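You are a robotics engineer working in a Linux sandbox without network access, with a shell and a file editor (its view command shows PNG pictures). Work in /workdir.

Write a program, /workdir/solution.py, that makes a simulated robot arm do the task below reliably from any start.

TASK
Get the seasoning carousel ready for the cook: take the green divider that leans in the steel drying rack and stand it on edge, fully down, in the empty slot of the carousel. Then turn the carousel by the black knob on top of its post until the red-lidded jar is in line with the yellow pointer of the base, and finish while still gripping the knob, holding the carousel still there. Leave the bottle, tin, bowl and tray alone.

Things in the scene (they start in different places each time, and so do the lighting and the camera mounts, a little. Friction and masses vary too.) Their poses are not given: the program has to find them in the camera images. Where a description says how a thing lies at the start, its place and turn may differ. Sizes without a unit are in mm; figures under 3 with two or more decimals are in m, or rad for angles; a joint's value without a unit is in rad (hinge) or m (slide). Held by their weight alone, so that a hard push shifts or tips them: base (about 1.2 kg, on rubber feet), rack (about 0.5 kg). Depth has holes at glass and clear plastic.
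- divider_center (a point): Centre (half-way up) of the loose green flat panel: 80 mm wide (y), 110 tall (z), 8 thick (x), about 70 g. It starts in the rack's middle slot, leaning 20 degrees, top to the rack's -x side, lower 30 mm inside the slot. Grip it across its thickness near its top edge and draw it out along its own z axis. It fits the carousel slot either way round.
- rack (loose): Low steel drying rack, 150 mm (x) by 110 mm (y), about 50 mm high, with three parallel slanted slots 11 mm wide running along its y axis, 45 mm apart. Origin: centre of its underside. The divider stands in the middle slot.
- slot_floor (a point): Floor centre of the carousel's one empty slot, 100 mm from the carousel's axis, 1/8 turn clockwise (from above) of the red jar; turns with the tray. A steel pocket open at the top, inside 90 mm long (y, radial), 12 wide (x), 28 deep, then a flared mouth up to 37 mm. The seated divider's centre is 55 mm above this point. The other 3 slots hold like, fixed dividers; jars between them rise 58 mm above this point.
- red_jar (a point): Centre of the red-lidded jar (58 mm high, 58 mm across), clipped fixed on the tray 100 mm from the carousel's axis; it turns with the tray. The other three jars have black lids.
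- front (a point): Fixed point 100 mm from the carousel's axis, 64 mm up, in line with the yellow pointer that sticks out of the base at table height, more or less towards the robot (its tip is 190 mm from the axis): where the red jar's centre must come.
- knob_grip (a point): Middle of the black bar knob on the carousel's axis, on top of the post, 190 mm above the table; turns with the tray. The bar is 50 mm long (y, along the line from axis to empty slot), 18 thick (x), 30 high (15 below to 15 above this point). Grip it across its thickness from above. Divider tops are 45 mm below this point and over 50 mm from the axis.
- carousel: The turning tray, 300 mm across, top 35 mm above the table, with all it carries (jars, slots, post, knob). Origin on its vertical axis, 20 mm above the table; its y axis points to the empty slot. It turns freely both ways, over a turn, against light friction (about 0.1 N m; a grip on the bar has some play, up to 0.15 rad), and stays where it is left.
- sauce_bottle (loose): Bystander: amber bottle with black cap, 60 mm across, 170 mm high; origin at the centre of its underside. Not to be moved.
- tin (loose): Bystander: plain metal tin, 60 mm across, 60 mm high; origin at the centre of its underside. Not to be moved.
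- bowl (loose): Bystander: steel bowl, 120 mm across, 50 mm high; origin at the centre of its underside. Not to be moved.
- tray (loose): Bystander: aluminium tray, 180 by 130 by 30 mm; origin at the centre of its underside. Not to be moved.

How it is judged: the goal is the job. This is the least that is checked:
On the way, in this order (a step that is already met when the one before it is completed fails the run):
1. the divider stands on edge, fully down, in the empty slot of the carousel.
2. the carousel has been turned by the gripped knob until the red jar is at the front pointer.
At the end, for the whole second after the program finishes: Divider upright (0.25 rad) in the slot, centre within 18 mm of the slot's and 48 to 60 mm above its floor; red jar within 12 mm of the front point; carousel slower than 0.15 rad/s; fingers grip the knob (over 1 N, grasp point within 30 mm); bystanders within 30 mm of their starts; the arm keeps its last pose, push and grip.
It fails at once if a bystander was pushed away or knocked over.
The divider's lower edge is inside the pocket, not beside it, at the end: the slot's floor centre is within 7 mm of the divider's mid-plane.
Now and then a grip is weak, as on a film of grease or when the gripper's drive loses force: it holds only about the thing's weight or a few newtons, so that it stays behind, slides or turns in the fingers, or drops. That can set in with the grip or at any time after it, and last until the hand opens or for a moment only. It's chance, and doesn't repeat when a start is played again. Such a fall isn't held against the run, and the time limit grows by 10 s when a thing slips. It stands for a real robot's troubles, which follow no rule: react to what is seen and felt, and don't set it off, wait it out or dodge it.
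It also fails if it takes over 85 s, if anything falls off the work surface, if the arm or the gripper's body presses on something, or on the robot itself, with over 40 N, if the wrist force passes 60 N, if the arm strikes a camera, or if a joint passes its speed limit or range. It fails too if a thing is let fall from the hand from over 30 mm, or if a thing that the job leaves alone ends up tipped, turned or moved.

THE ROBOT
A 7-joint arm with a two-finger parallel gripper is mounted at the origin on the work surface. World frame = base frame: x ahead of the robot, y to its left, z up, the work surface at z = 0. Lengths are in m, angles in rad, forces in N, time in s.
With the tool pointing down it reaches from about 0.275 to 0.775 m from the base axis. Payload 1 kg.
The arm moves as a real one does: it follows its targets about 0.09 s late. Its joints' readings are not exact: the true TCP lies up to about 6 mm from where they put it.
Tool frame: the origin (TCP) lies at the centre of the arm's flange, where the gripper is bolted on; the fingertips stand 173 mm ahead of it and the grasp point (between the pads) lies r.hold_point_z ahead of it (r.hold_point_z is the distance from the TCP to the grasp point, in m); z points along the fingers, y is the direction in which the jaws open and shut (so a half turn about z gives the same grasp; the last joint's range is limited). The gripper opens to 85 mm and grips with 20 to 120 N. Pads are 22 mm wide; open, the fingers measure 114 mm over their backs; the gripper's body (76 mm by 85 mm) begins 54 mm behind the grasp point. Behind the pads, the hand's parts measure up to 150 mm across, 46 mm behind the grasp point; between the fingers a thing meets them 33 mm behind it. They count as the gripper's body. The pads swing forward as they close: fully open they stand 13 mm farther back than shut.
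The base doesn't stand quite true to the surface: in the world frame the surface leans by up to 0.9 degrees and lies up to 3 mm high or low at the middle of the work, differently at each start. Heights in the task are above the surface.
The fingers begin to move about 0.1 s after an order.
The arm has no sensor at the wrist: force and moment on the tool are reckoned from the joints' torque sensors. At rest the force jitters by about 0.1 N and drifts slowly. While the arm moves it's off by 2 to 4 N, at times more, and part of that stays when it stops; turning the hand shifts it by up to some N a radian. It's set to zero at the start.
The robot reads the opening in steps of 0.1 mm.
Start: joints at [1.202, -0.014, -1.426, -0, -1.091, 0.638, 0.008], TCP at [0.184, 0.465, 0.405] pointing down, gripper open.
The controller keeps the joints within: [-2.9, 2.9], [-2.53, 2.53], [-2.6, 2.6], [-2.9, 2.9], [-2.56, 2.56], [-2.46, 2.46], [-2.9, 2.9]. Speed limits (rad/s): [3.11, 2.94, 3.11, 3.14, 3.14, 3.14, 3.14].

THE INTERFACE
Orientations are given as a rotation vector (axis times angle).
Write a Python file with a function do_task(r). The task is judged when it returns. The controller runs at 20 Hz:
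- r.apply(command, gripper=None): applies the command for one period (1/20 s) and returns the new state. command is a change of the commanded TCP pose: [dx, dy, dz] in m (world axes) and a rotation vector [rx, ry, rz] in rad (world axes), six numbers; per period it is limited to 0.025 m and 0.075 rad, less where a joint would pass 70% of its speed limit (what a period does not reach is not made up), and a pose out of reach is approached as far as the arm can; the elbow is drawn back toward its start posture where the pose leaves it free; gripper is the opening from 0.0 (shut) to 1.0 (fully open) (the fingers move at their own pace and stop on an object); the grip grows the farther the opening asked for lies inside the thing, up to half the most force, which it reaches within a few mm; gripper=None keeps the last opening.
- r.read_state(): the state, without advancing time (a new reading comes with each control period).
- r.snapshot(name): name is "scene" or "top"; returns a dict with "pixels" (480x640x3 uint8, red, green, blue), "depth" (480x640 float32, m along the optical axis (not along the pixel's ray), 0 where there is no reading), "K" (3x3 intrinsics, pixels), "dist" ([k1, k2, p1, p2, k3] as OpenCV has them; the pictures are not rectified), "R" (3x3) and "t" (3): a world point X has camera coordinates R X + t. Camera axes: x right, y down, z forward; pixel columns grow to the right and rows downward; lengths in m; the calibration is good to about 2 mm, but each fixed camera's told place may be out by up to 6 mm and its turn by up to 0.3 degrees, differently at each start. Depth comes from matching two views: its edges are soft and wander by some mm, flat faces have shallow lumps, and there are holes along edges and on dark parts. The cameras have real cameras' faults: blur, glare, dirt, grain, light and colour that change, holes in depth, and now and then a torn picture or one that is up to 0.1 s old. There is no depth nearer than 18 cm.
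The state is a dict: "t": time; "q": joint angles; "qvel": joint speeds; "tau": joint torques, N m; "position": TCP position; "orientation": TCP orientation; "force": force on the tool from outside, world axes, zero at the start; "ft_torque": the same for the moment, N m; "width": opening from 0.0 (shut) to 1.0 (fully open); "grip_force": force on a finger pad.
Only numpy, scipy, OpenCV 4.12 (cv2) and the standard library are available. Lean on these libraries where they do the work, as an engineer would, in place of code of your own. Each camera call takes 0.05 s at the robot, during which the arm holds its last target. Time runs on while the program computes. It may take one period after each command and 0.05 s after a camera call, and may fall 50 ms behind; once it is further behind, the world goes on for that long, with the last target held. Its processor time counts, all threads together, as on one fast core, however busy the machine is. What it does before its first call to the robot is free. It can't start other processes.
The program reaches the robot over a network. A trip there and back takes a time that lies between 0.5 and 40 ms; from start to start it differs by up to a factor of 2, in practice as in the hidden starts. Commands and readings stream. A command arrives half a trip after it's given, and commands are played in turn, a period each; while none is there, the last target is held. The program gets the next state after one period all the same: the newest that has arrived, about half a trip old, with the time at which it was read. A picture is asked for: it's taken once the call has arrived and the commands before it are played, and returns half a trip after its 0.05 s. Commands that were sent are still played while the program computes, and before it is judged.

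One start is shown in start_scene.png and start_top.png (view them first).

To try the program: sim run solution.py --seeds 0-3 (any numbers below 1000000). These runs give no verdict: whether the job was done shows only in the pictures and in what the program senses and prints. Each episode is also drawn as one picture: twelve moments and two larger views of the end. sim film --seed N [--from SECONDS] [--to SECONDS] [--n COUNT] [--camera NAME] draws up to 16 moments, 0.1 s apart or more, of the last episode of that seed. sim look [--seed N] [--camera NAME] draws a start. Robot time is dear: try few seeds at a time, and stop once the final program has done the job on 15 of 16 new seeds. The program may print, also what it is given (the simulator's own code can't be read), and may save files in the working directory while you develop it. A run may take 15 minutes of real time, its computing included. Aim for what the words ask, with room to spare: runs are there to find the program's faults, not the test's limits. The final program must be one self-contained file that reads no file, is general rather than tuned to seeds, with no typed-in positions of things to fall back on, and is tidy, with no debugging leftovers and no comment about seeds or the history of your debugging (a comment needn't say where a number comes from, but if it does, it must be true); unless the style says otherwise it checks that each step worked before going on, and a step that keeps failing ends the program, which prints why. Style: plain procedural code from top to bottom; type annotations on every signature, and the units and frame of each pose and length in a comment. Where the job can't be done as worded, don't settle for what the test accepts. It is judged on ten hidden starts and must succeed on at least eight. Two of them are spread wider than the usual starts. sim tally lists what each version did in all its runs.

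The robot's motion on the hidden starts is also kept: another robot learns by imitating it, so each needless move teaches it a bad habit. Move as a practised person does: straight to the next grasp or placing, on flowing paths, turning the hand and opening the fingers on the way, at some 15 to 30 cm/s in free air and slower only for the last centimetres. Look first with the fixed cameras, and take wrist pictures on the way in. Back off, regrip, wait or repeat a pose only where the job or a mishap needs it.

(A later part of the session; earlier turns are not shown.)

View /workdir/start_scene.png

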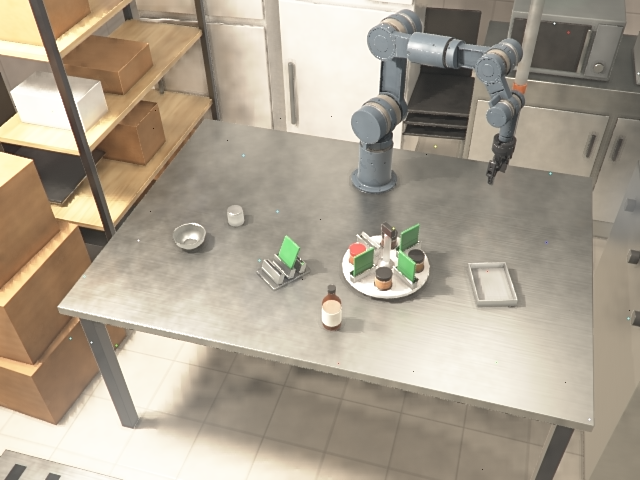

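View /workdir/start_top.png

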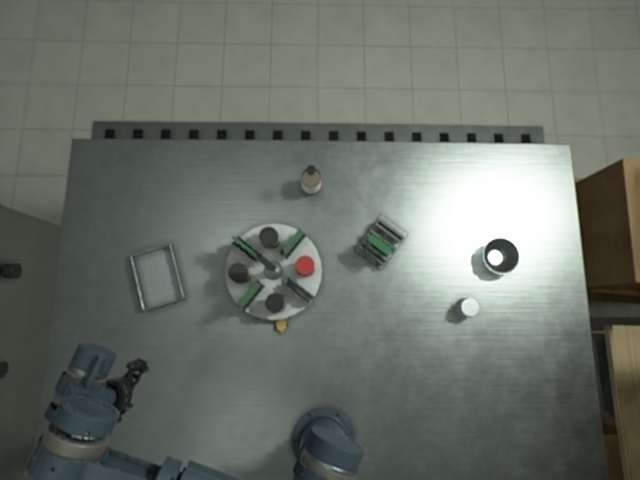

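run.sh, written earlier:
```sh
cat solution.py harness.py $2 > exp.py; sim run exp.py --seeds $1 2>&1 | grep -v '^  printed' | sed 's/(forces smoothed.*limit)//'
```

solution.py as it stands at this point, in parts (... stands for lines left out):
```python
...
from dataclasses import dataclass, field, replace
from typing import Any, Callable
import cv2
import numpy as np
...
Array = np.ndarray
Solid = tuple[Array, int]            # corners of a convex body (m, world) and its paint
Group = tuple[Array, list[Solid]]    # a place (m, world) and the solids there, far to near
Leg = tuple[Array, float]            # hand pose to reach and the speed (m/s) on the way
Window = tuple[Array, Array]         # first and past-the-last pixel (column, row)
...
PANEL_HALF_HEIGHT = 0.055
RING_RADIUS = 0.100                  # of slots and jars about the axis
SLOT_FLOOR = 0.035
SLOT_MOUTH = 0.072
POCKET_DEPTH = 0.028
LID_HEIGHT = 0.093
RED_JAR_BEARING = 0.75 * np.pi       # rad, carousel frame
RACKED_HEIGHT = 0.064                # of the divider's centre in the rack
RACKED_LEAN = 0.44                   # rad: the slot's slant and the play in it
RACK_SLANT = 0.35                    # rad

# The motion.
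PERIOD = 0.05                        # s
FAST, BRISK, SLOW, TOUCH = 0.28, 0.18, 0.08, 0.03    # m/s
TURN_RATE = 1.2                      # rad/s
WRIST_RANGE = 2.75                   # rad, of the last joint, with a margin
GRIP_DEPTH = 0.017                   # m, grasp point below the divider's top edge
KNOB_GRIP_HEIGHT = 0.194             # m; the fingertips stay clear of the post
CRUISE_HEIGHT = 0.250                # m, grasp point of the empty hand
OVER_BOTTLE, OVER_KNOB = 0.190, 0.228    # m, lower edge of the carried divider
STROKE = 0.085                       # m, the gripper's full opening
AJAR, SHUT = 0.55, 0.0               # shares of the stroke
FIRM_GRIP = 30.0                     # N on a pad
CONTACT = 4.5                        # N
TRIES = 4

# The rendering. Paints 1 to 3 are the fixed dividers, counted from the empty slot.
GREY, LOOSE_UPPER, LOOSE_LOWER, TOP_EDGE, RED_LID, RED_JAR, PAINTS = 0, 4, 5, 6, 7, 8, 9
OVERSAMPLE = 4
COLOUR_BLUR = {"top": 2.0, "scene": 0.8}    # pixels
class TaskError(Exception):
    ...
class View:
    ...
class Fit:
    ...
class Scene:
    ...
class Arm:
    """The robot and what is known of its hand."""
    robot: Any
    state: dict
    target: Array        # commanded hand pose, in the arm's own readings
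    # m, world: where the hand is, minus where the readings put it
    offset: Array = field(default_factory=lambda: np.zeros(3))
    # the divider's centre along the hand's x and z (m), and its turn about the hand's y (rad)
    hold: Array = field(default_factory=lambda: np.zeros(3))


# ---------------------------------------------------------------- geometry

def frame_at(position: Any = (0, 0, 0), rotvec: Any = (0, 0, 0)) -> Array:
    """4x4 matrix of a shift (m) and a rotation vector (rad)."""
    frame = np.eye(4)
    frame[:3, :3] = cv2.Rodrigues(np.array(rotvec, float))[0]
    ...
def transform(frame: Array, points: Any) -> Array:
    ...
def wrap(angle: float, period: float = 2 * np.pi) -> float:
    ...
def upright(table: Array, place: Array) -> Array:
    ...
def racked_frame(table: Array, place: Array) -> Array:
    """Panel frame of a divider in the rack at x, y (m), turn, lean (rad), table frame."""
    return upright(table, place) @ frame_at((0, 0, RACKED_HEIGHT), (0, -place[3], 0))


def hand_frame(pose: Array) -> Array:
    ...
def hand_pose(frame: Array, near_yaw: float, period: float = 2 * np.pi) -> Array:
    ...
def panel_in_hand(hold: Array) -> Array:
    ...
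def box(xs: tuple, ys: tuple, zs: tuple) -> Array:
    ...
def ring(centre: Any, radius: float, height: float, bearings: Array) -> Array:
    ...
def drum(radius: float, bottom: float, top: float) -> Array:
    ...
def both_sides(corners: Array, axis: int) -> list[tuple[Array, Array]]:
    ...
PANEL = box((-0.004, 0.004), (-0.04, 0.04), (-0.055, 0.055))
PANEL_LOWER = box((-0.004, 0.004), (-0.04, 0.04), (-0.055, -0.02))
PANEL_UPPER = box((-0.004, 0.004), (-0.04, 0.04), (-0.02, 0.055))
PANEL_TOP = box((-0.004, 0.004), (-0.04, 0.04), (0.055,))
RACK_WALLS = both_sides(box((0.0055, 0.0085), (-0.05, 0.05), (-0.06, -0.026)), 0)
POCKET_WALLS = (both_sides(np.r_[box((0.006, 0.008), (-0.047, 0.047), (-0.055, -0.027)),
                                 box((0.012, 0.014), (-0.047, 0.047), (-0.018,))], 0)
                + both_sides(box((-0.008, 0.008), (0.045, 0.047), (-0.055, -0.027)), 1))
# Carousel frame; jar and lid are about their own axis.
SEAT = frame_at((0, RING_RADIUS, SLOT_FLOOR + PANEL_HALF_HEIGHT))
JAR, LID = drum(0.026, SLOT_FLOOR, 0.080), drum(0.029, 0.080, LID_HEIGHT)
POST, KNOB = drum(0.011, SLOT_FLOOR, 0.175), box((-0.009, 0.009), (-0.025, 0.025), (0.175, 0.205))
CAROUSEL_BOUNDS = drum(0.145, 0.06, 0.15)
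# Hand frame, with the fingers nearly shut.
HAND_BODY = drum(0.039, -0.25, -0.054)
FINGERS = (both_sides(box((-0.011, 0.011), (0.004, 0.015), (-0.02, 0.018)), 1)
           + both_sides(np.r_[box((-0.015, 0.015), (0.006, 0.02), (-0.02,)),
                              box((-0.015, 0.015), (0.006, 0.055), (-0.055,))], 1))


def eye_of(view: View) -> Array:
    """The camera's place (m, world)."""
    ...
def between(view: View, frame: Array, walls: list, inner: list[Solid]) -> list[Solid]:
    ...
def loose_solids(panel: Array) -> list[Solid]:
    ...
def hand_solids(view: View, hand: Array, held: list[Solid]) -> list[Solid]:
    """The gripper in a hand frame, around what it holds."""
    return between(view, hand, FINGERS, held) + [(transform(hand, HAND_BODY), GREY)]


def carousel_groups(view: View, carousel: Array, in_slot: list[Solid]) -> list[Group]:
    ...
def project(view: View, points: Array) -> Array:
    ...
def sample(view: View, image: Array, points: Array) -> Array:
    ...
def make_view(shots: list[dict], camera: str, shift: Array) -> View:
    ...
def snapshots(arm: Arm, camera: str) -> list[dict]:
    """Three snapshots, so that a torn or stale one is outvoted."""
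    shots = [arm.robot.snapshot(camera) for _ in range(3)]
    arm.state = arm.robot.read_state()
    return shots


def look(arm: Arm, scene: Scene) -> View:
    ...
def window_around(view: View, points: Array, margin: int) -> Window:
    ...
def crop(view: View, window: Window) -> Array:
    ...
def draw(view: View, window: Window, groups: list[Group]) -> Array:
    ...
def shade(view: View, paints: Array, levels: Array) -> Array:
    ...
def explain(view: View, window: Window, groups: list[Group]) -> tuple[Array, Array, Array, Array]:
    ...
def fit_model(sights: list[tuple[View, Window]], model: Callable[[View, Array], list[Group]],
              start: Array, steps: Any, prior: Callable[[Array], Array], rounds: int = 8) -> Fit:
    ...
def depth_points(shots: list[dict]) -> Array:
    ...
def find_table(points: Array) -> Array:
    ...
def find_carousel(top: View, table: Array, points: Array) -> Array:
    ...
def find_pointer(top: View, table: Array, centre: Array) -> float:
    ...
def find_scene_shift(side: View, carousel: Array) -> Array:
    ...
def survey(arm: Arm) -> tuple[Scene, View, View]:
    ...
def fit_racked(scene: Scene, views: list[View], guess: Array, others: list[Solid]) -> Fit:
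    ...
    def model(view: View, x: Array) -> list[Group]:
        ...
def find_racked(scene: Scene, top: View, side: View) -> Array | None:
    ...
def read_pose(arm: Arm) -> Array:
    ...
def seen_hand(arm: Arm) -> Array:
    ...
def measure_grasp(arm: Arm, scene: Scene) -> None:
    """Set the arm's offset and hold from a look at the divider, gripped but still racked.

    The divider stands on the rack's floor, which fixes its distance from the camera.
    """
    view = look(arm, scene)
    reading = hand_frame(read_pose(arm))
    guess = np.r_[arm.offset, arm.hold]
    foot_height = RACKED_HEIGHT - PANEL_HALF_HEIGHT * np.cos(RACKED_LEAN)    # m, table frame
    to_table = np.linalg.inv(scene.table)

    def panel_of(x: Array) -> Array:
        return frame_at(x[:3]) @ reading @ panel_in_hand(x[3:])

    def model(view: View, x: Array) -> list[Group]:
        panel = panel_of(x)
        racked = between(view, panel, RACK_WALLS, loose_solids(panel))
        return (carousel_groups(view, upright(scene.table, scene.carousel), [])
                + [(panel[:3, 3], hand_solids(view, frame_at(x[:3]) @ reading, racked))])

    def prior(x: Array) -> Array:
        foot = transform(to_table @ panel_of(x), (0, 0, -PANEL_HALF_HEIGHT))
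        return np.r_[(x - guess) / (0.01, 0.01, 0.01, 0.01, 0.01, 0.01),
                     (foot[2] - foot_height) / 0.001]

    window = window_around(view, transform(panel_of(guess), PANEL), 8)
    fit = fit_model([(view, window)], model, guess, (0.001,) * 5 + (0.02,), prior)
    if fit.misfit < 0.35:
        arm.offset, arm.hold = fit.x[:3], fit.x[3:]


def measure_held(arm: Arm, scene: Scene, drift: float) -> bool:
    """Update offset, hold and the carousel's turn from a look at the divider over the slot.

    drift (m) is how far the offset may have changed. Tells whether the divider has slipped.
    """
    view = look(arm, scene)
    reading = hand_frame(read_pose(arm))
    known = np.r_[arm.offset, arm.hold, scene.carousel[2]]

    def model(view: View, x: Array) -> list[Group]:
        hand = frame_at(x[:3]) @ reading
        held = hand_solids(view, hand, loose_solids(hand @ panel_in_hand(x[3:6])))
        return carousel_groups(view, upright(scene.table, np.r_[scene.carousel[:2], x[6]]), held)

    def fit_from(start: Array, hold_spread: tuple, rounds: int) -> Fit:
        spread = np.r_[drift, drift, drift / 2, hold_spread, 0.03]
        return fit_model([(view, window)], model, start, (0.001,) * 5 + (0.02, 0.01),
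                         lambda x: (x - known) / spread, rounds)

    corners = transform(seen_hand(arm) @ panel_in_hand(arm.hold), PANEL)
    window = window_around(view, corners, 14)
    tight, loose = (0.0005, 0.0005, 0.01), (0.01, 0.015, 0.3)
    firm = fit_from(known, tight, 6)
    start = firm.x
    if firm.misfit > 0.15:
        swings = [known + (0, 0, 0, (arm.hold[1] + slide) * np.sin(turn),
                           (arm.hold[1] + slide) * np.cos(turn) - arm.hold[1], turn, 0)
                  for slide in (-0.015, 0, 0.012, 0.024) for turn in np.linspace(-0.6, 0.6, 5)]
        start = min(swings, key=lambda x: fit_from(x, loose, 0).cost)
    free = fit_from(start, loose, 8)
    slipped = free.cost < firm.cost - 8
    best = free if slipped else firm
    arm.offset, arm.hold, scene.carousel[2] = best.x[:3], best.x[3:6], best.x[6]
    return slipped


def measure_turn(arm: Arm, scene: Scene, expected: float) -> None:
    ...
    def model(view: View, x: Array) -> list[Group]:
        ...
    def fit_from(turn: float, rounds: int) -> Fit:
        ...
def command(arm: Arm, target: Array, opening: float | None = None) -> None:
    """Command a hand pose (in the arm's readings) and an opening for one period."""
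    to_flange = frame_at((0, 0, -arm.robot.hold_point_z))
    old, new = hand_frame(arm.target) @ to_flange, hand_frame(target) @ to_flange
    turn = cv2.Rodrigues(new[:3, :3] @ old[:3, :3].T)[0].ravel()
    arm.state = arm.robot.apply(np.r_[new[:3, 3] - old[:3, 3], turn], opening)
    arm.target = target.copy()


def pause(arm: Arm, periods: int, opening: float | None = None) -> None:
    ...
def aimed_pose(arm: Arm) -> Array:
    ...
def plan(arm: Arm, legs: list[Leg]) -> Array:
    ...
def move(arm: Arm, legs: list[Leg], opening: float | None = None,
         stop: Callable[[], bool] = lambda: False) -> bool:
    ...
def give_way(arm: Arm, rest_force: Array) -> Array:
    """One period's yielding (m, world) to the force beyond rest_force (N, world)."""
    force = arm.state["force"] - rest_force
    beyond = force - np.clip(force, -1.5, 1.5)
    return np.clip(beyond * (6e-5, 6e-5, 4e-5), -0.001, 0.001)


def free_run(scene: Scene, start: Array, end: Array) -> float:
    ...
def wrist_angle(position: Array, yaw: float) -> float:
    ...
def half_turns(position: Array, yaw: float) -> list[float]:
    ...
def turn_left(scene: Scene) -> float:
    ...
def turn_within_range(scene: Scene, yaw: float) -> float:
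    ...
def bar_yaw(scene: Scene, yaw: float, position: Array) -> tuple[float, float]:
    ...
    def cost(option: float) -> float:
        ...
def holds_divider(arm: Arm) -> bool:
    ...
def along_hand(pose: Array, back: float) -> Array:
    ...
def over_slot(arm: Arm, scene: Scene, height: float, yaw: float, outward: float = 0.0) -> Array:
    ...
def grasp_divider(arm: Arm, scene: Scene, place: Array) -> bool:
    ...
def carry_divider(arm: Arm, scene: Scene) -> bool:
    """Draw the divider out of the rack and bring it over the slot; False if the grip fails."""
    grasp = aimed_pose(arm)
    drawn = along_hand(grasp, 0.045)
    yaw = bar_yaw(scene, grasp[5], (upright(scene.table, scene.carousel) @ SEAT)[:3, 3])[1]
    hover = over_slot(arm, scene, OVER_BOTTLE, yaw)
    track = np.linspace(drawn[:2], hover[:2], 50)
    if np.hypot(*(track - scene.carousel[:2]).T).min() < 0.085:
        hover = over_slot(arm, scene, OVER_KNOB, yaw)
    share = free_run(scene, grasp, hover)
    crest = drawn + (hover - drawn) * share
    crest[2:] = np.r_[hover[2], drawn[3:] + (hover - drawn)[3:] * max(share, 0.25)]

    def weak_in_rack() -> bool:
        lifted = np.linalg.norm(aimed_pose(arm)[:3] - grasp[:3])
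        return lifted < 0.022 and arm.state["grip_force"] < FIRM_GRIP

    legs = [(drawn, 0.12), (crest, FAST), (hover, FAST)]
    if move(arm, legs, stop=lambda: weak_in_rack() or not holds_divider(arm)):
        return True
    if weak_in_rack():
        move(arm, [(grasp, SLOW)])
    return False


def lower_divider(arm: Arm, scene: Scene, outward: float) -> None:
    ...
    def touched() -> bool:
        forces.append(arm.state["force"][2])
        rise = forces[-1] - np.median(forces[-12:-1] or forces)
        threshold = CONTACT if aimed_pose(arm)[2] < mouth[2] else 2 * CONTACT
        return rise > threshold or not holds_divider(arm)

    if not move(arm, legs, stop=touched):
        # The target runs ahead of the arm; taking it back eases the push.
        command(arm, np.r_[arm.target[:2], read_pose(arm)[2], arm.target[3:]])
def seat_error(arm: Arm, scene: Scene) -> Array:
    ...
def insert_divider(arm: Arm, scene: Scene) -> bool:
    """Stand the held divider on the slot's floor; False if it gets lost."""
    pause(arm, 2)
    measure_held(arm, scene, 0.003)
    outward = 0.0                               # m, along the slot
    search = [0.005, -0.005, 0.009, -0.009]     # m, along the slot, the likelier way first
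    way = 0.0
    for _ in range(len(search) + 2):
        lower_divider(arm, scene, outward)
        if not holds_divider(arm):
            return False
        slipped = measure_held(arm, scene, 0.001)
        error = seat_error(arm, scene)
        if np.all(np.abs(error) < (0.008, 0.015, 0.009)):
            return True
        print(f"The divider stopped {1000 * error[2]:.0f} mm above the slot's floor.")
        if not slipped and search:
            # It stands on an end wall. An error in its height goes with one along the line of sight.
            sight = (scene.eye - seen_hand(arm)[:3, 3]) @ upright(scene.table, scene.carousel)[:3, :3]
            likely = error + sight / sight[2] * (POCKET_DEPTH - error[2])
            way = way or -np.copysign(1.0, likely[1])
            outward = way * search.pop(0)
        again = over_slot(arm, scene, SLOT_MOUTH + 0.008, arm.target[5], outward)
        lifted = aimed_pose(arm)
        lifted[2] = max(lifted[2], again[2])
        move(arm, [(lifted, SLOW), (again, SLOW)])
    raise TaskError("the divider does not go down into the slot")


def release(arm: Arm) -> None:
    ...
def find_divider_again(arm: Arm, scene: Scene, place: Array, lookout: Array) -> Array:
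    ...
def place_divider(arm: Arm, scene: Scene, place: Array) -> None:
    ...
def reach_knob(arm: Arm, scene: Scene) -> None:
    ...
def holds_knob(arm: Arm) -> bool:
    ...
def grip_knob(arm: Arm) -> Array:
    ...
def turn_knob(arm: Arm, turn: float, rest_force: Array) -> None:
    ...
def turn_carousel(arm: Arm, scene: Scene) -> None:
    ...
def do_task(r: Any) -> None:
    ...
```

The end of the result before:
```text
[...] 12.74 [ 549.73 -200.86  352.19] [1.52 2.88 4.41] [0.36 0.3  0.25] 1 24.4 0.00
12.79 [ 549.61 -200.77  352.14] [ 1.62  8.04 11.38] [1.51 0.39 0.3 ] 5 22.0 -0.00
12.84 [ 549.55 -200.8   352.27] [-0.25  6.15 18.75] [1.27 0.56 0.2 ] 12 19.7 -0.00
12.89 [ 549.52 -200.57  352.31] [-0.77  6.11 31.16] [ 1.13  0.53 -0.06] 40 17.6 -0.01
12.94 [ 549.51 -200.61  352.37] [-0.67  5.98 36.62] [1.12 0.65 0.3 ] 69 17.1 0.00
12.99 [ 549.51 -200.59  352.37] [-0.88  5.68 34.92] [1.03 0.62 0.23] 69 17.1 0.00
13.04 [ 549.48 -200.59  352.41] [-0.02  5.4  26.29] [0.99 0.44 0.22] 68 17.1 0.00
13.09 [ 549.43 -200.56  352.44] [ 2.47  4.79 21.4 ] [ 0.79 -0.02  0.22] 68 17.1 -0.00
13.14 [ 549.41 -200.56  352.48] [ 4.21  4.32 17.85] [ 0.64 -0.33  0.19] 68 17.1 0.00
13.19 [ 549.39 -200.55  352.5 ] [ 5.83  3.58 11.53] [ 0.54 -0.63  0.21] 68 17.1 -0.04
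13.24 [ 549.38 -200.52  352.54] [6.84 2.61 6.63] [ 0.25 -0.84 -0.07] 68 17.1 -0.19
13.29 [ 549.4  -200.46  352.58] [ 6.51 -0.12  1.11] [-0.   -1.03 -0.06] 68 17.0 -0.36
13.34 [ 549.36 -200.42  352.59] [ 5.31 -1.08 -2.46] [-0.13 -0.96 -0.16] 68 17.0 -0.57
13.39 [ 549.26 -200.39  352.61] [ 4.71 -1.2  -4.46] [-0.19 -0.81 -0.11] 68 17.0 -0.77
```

```bash
cd /workdir; cat > ed.py <<'E'
def edit(*pairs):
    s=open('solution.py').read()
    for a,b in pairs:
        assert s.count(a)==1,(s.count(a),a)
        s=s.replace(a,b)
    open('solution.py','w').write(s)
E
python3 - <<'E'
from ed import edit
edit(("RACKED_HEIGHT = 0.064                # of the divider's centre in the rack\n","RACK_FLOOR = 0.016                   # of the racked divider's lower edge\n"),
("    return upright(table, place) @ frame_at((0, 0, RACKED_HEIGHT), (0, -place[3], 0))",
 "    height = RACK_FLOOR + PANEL_HALF_HEIGHT * np.cos(place[3])\n    return upright(table, place) @ frame_at((0, 0, height), (0, -place[3], 0))"),
("    foot_height = RACKED_HEIGHT - PANEL_HALF_HEIGHT * np.cos(RACKED_LEAN)    # m, table frame\n",""),
("foot[2] - foot_height","foot[2] - RACK_FLOOR"),
("GRIP_DEPTH = 0.017","GRIP_DEPTH = 0.021"),("KNOB_GRIP_HEIGHT = 0.194","KNOB_GRIP_HEIGHT = 0.201"),
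("0.28, 0.18, 0.08, 0.03 ","0.28, 0.18, 0.08, 0.025"),
("    hold: Array = field(default_factory=lambda: np.zeros(3))\n","    hold: Array = field(default_factory=lambda: np.zeros(3))\n    loosened: bool = False    # the grip has been felt to weaken since the hold was measured\n"),
("""    shots = [arm.robot.snapshot(camera) for _ in range(3)]
    arm.state = arm.robot.read_state()
    return shots""","""    shots = [arm.robot.snapshot(camera) for _ in range(2)]
    arm.state = arm.robot.read_state()
    return shots + [arm.robot.snapshot(camera)]"""),
("        arm.offset, arm.hold = fit.x[:3], fit.x[3:]\n","        arm.offset, arm.hold = fit.x[:3], fit.x[3:]\n    arm.loosened = False\n"),
("slipped = free.cost < firm.cost - 8","slipped = free.cost < firm.cost - (1 if arm.loosened else 6)\n    arm.loosened = False"),
("    arm.target = target.copy()\n\n","    arm.target = target.copy()\n    arm.loosened |= arm.state[\"grip_force\"] < FIRM_GRIP\n\n"),
("""    share = free_run(scene, grasp, hover)
""","""    # The turn is finished on the way down if the scene camera would see the divider edge-on.
    sight = scene.eye - hover[:3]
    aslant = wrap(hover[5] - np.arctan2(sight[1], sight[0]), np.pi)
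    if abs(aslant) < VIEWING_ANGLE:
        hover[5] += np.copysign(VIEWING_ANGLE, grasp[5] - hover[5]) - aslant
    share = free_run(scene, grasp, hover)
"""),
("STROKE = 0.085","VIEWING_ANGLE = 0.6                  # rad, least angle of the held divider to the line of sight\nSTROKE = 0.085"),
("read_pose(arm)[2], arm.target[3:]])","read_pose(arm)[2] + 0.001, arm.target[3:]])"),
("""        if np.all(np.abs(error) < (0.008, 0.015, 0.009)):
            return True
""","""        # The camera leaves one direction open, its line of sight; the touch settles that.
        sight = scene.eye - seen_hand(arm)[:3, 3]
        sight /= sight[2]
        if np.all(np.abs(error) < (0.008, 0.015, 0.009)):
            if abs(error[2]) < 0.005:
                arm.offset = arm.offset - 0.7 * error[2] * sight
            return True
"""),
("""            # It stands on an end wall. An error in its height goes with one along the line of sight.
            sight = (scene.eye - seen_hand(arm)[:3, 3]) @ upright(scene.table, scene.carousel)[:3, :3]
            likely = error + sight / sight[2] * (POCKET_DEPTH - error[2])
            way = way or -np.copysign(1.0, likely[1])
""","""            # It stands on one of the pocket's end walls.
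            radial = upright(scene.table, scene.carousel)[:3, 1]
            way = way or -np.copysign(1.0, error[1] + (POCKET_DEPTH - error[2]) * sight @ radial)
"""),
("np.clip(force, -1.5, 1.5)","np.clip(force, -2.5, 2.5)"),
("""HAND_BODY = drum(0.039, -0.25, -0.054)
""","""HAND_BODY = drum(0.038, -0.25, -0.09)
PALM = box((-0.018, 0.018), (-0.055, 0.055), (-0.09, -0.054))
"""),
("between(view, hand, FINGERS, held) + [(transform(hand, HAND_BODY), GREY)]","(between(view, hand, FINGERS, held)\n            + [(transform(hand, part), GREY) for part in (PALM, HAND_BODY)])"),
("[])[-3:])","[])[-4:])"),
)
E
sh run.sh 0-5
```

```text
seed 0: ran (15.12 s, 0.49 s of it while the program computed)
  peaks : {'wrist_N': 21.25, 'joint_speed': 0.37}
    0.3 survey  [ 506.3 -163.5   72.2] left -0.87 37/0.02 49/0.08
    4.0 grasp_divider True F[-0.2 -8.2  4.7] g61 w7.3 q7 1.11 lag[ 0.7  0.   1.4 -0.5 -2.4 -0.4]
    4.2 measure_grasp  d[ 4.  -5.3  4.1] hold[-7.7 39.7  0.7]  17/0.07
    6.7 carry_divider True F[ 3.5 -2.8 -1.6] g60 w7.3 q7 0.01 lag[-0.6  0.9  2.6  0.5 -6.5 -3.7]
    6.9 measure_held False d[ 2.1 -5.2  4.9] hold[-7.8 39.7  1.2] seat[ -0.5   2.1 157. ] 17/0.09 17/0.09
    9.9 measure_held False d[ 1.9 -4.6  5. ] hold[-7.8 39.7  1.7] seat[ 0.2 -0.4 -1.9] 22/0.08 21/0.08
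    12.3 grip_knob  F[ 2.3 -3.7  7.3] g59 w16.9 q7 0.00 lag[ 0.2 -0.2  0.5 -1.1 -1.8  0.3]
    13.6 turn_knob  F[ 4.1 -4.5  1.1] g59 w16.9 q7 0.87 lag[ 0.3 -1.   0.3 -0.9 -1.5  0.1]
    13.8 measure_turn  [ 505.9 -165.3   23.5] left -0.014 hand-axis [ 1.   1.4 12.6] 80/0.09
    The divider is in its slot and the red jar is at the pointer.
    log 3 weak [] 0
seed 1: ran (16.72 s, 0.56 s of it while the program computed)
  peaks : {'wrist_N': 19.46, 'joint_speed': 0.37}
    0.3 survey  [550.7 258.3 -32.9] left 1.71 129/0.04 127/0.08
    4.3 grasp_divider True F[-3.5  2.  18. ] g62 w7.3 q7 -1.13 lag[ 3.2  0.6  2.7  2.2 -9.9  1.7]
    4.4 measure_grasp  d[-0.4  6.1 -3.3] hold[-4.8 33.2  1.2]  9/0.03
    7.2 carry_divider True F[-1.3  0.4 -1.4] g59 w7.3 q7 -0.49 lag[-1.3 -1.5  3.7  2.3 -4.9  4.4]
    7.4 measure_held False d[-0.3  4.8 -3.2] hold[-4.9 33.2  1.4] seat[ -1.3  -0.7 197. ] 35/0.03 35/0.03
    10.4 measure_held True d[-0.9  4.1 -3. ] hold[-1.4 30.7 -1.8] seat[2.8 3.4 3.2] 124/0.20 120/0.19
    13.1 grip_knob  F[-5.4  4.4 15.9] g60 w16.9 q7 -0.58 lag[ 0.7 -0.4  1.   1.3 -1.3  0.4]
    15.1 turn_knob  F[ 0.4  2.1 -7.1] g58 w16.9 q7 -2.28 lag[-1.3 -2.3 -0.8 -1.7  4.8 -3.1]
    15.3 measure_turn  [555.8 259.5  64.8] left 0.009 hand-axis [-7.3  0.6 13.5] 102/0.09
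    The divider is in its slot and the red jar is at the pointer.
    log 5 weak [4.2] 7
seed 2: ran (20.92 s, 0.72 s of it while the program computed)
  peaks : {'wrist_N': 18.97, 'joint_speed': 0.24}
    0.3 survey  [ 547.2  -91.4 -106.2] left 2.31 71/0.04 37/0.04
    3.6 grasp_divider True F[ 0.3 -3.4  0.3] g61 w7.3 q7 -0.41 lag[ 0.6  0.2  0.7  1.2 -2.2  0.9]
    3.8 measure_grasp  d[ 0.4 -2.5  2.9] hold[ 1.  37.6  0.1]  7/0.02
    6.4 carry_divider True F[-1.5 -1.8 -1.1] g61 w7.3 q7 0.09 lag[-0.4  1.9  5.5 -2.7 -8.   7.7]
    6.6 measure_held False d[ 0.9 -3.3  3.4] hold[ 1.  37.6  0.9] seat[ -0.9   1.1 198.7] 12/0.04 12/0.04
    8.6 measure_held False d[ 0.7 -3.1  3.5] hold[ 0.9 37.6  1.2] seat[-0.4  0.3 26.4] 14/0.05 14/0.05
    The divider stopped 26 mm above the slot's floor.
    10.6 measure_held False d[ 0.6 -2.8  3.5] hold[ 0.9 37.5  0.9] seat[-0.4 -5.  26.3] 14/0.05 13/0.05
    The divider stopped 26 mm above the slot's floor.
    12.7 measure_held False d[ 0.6 -2.7  3.6] hold[ 0.8 37.5  1. ] seat[-0.   5.1 25.5] 13/0.05 12/0.05
    The divider stopped 25 mm above the slot's floor.
    14.7 measure_held False d[ 0.4 -2.5  3.7] hold[ 0.8 37.5  2. ] seat[-0.1 -8.6 26.4] 16/0.06 15/0.06
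    The divider stopped 26 mm above the slot's floor.
    16.9 measure_held False d[ 0.4 -2.6  3.7] hold[ 0.7 37.5  2.6] seat[ 0.1  9.3 26.5] 12/0.05 12/0.05
    The divider stopped 26 mm above the slot's floor.
    18.9 measure_held False d[ 0.3 -2.6  3.8] hold[ 0.7 37.5  3. ] seat[ 0.2  9.5 26.3] 12/0.05 11/0.05
    The divider stopped 26 mm above the slot's floor.
    Stopped: the divider does not go down into the slot.
    log 6 weak [] 0
seed 3: ran (18.17 s, 0.53 s of it while the program computed)
  peaks : {'wrist_N': 16.07, 'joint_speed': 0.38}
    0.3 survey  [ 559.5   94.5 -107. ] left 2.72 192/0.12 30/0.03
    4.9 grasp_divider True F[-2.4 -1.4 -1.8] g61 w7.3 q7 -1.90 lag[ 0.5 -0.1  1.   0.3 -2.   0.5]
    5.1 measure_grasp  d[ 1.5 -5.   6.1] hold[ 6.6 41.1  0.3]  7/0.02
    7.5 carry_divider True F[ 0.1 -2.5 -3.4] g61 w7.3 q7 -0.74 lag[-1.5 -3.4  3.4 -2.3 -5.1  2.8]
    7.7 measure_held False d[ 2.2 -5.   6. ] hold[ 6.6 41.1 -0.7] seat[ -5.2  -3.2 157.9] 13/0.03 13/0.03
    11.3 measure_held False d[ 2.3 -4.9  6. ] hold[ 6.6 41.1  0.3] seat[1.2 0.8 0.1] 12/0.05 11/0.05
    13.8 grip_knob  F[-1.3 -0.7 10.5] g60 w16.9 q7 0.47 lag[ 0.5  0.4  1.   0.3 -3.3 -0.5]
    16.6 turn_knob  F[ -2.   -0.9 -10.9] g59 w16.9 q7 -2.23 lag[-1.2 -0.9 -1.  -0.8  2.9 -2.1]
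    16.8 measure_turn  [559.4  94.6  49.2] left -0.003 hand-axis [-1.   2.5 13.5] 27/0.03
    The divider is in its slot and the red jar is at the pointer.
    log 4 weak [13.6] 1
seed 4: ran (20.16 s, 0.77 s of it while the program computed)
  peaks : {'wrist_N': 21.95, 'joint_speed': 0.37}
    0.3 survey  [ 548.2 -230.8  -73.4] left 1.73 109/0.07 126/0.10
    3.9 grasp_divider True F[1.9 1.9 1.3] g59 w7.3 q7 -0.77 lag[ 2.5  0.9  2.7  3.  -7.2  1.6]
    4.0 measure_grasp  d[ 1.5  3.1 -6.9] hold[-2.3 29.2 -0.8]  37/0.13
    6.5 carry_divider True F[ 0.9  2.  -1. ] g59 w7.3 q7 -1.30 lag[-0.8  1.6  4.  -0.3 -4.8  0.1]
    6.7 measure_held False d[ 3.1  1.6 -6.6] hold[-2.3 29.2 -1. ] seat[  3.3   1.9 159.2] 39/0.09 39/0.09
    8.8 measure_held False d[ 3.5  0.5 -6.5] hold[-2.3 29.1 -0.9] seat[ 1.7  0.5 28. ] 57/0.25 55/0.24
    The divider stopped 28 mm above the slot's floor.
    10.8 measure_held False d[ 3.8 -0.1 -6.5] hold[-2.3 29.2 -1.2] seat[ 0.6 -4.  28.1] 64/0.24 64/0.24
    The divider stopped 28 mm above the slot's floor.
    13.9 measure_held False d[ 3.9 -0.2 -6.4] hold[-2.2 29.1 -0.4] seat[0.5 6.  0.4] 58/0.30 57/0.30
    16.6 grip_knob  F[ 2.6 13.5 20.9] g59 w17.0 q7 -0.69 lag[ 0.2 -1.1 -0.1  0.4 -2.2  1. ]
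    18.6 turn_knob  F[ 0.9 -2.9 -3.3] g59 w16.9 q7 -2.41 lag[-3.2 -0.4 -0.7  2.   4.7 -3.5]
    18.7 measure_turn  [ 541.4 -227.6   25.4] left 0.010 hand-axis [ 8.9 -3.  13. ] 88/0.10
    The divider is in its slot and the red jar is at the pointer.
    log 8 weak [16.4] 2
seed 5: ran (15.83 s, 0.47 s of it while the program computed)
  peaks : {'wrist_N': 16.24, 'joint_speed': 0.37}
    0.3 survey  [576.4 165.2 -11.9] left 0.82 136/0.08 173/0.26
    4.3 grasp_divider True F[-2.2 -1.3  2.8] g60 w7.3 q7 -0.97 lag[ 0.7  0.5  1.3  1.4 -2.8  0.5]
    4.5 measure_grasp  d[ 2.3 -1.3 -3. ] hold[ 1.4 31.6  0.2]  18/0.08
    7.2 carry_divider True F[-0.1 -2.  -0.7] g60 w7.3 q7 -0.95 lag[-0.6 -1.3  4.5  0.7 -5.9  0.7]
    7.5 measure_held False d[ 4.2 -0.9 -3.3] hold[ 1.4 31.6 -0.1] seat[  2.2   0.8 197.1] 20/0.05 20/0.05
    10.5 measure_held False d[ 4.4 -1.5 -3.3] hold[ 1.3 31.6  0.7] seat[ 0.2  0.3 -0.9] 30/0.16 29/0.15
    13.0 grip_knob  F[-0.1 -4.  13.6] g59 w17.0 q7 -1.08 lag[ 0.7  0.5 -0.1  2.2 -2.6 -0.3]
    14.3 turn_knob  F[  0.2  -1.2 -15. ] g59 w16.9 q7 -1.90 lag[-1.9  0.6 -0.1  0.8  2.7  0.8]
    14.4 measure_turn  [574.9 164.5  35.2] left -0.004 hand-axis [ 1.   0.3 12.5] 70/0.08
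    The divider is in its slot and the red jar is at the pointer.
    log 7 weak [12.8] 1
seed 0 drawn, picture: /workdir/pics/film_23_0.png
seed 1 drawn, picture: /workdir/pics/film_23_1.png
seed 2 drawn, picture: /workdir/pics/film_23_2.png
seed 3 drawn, picture: /workdir/pics/film_23_3.png
seed 4 drawn, picture: /workdir/pics/film_23_4.png
seed 5 drawn, picture: /workdir/pics/film_23_5.png
6 run
```

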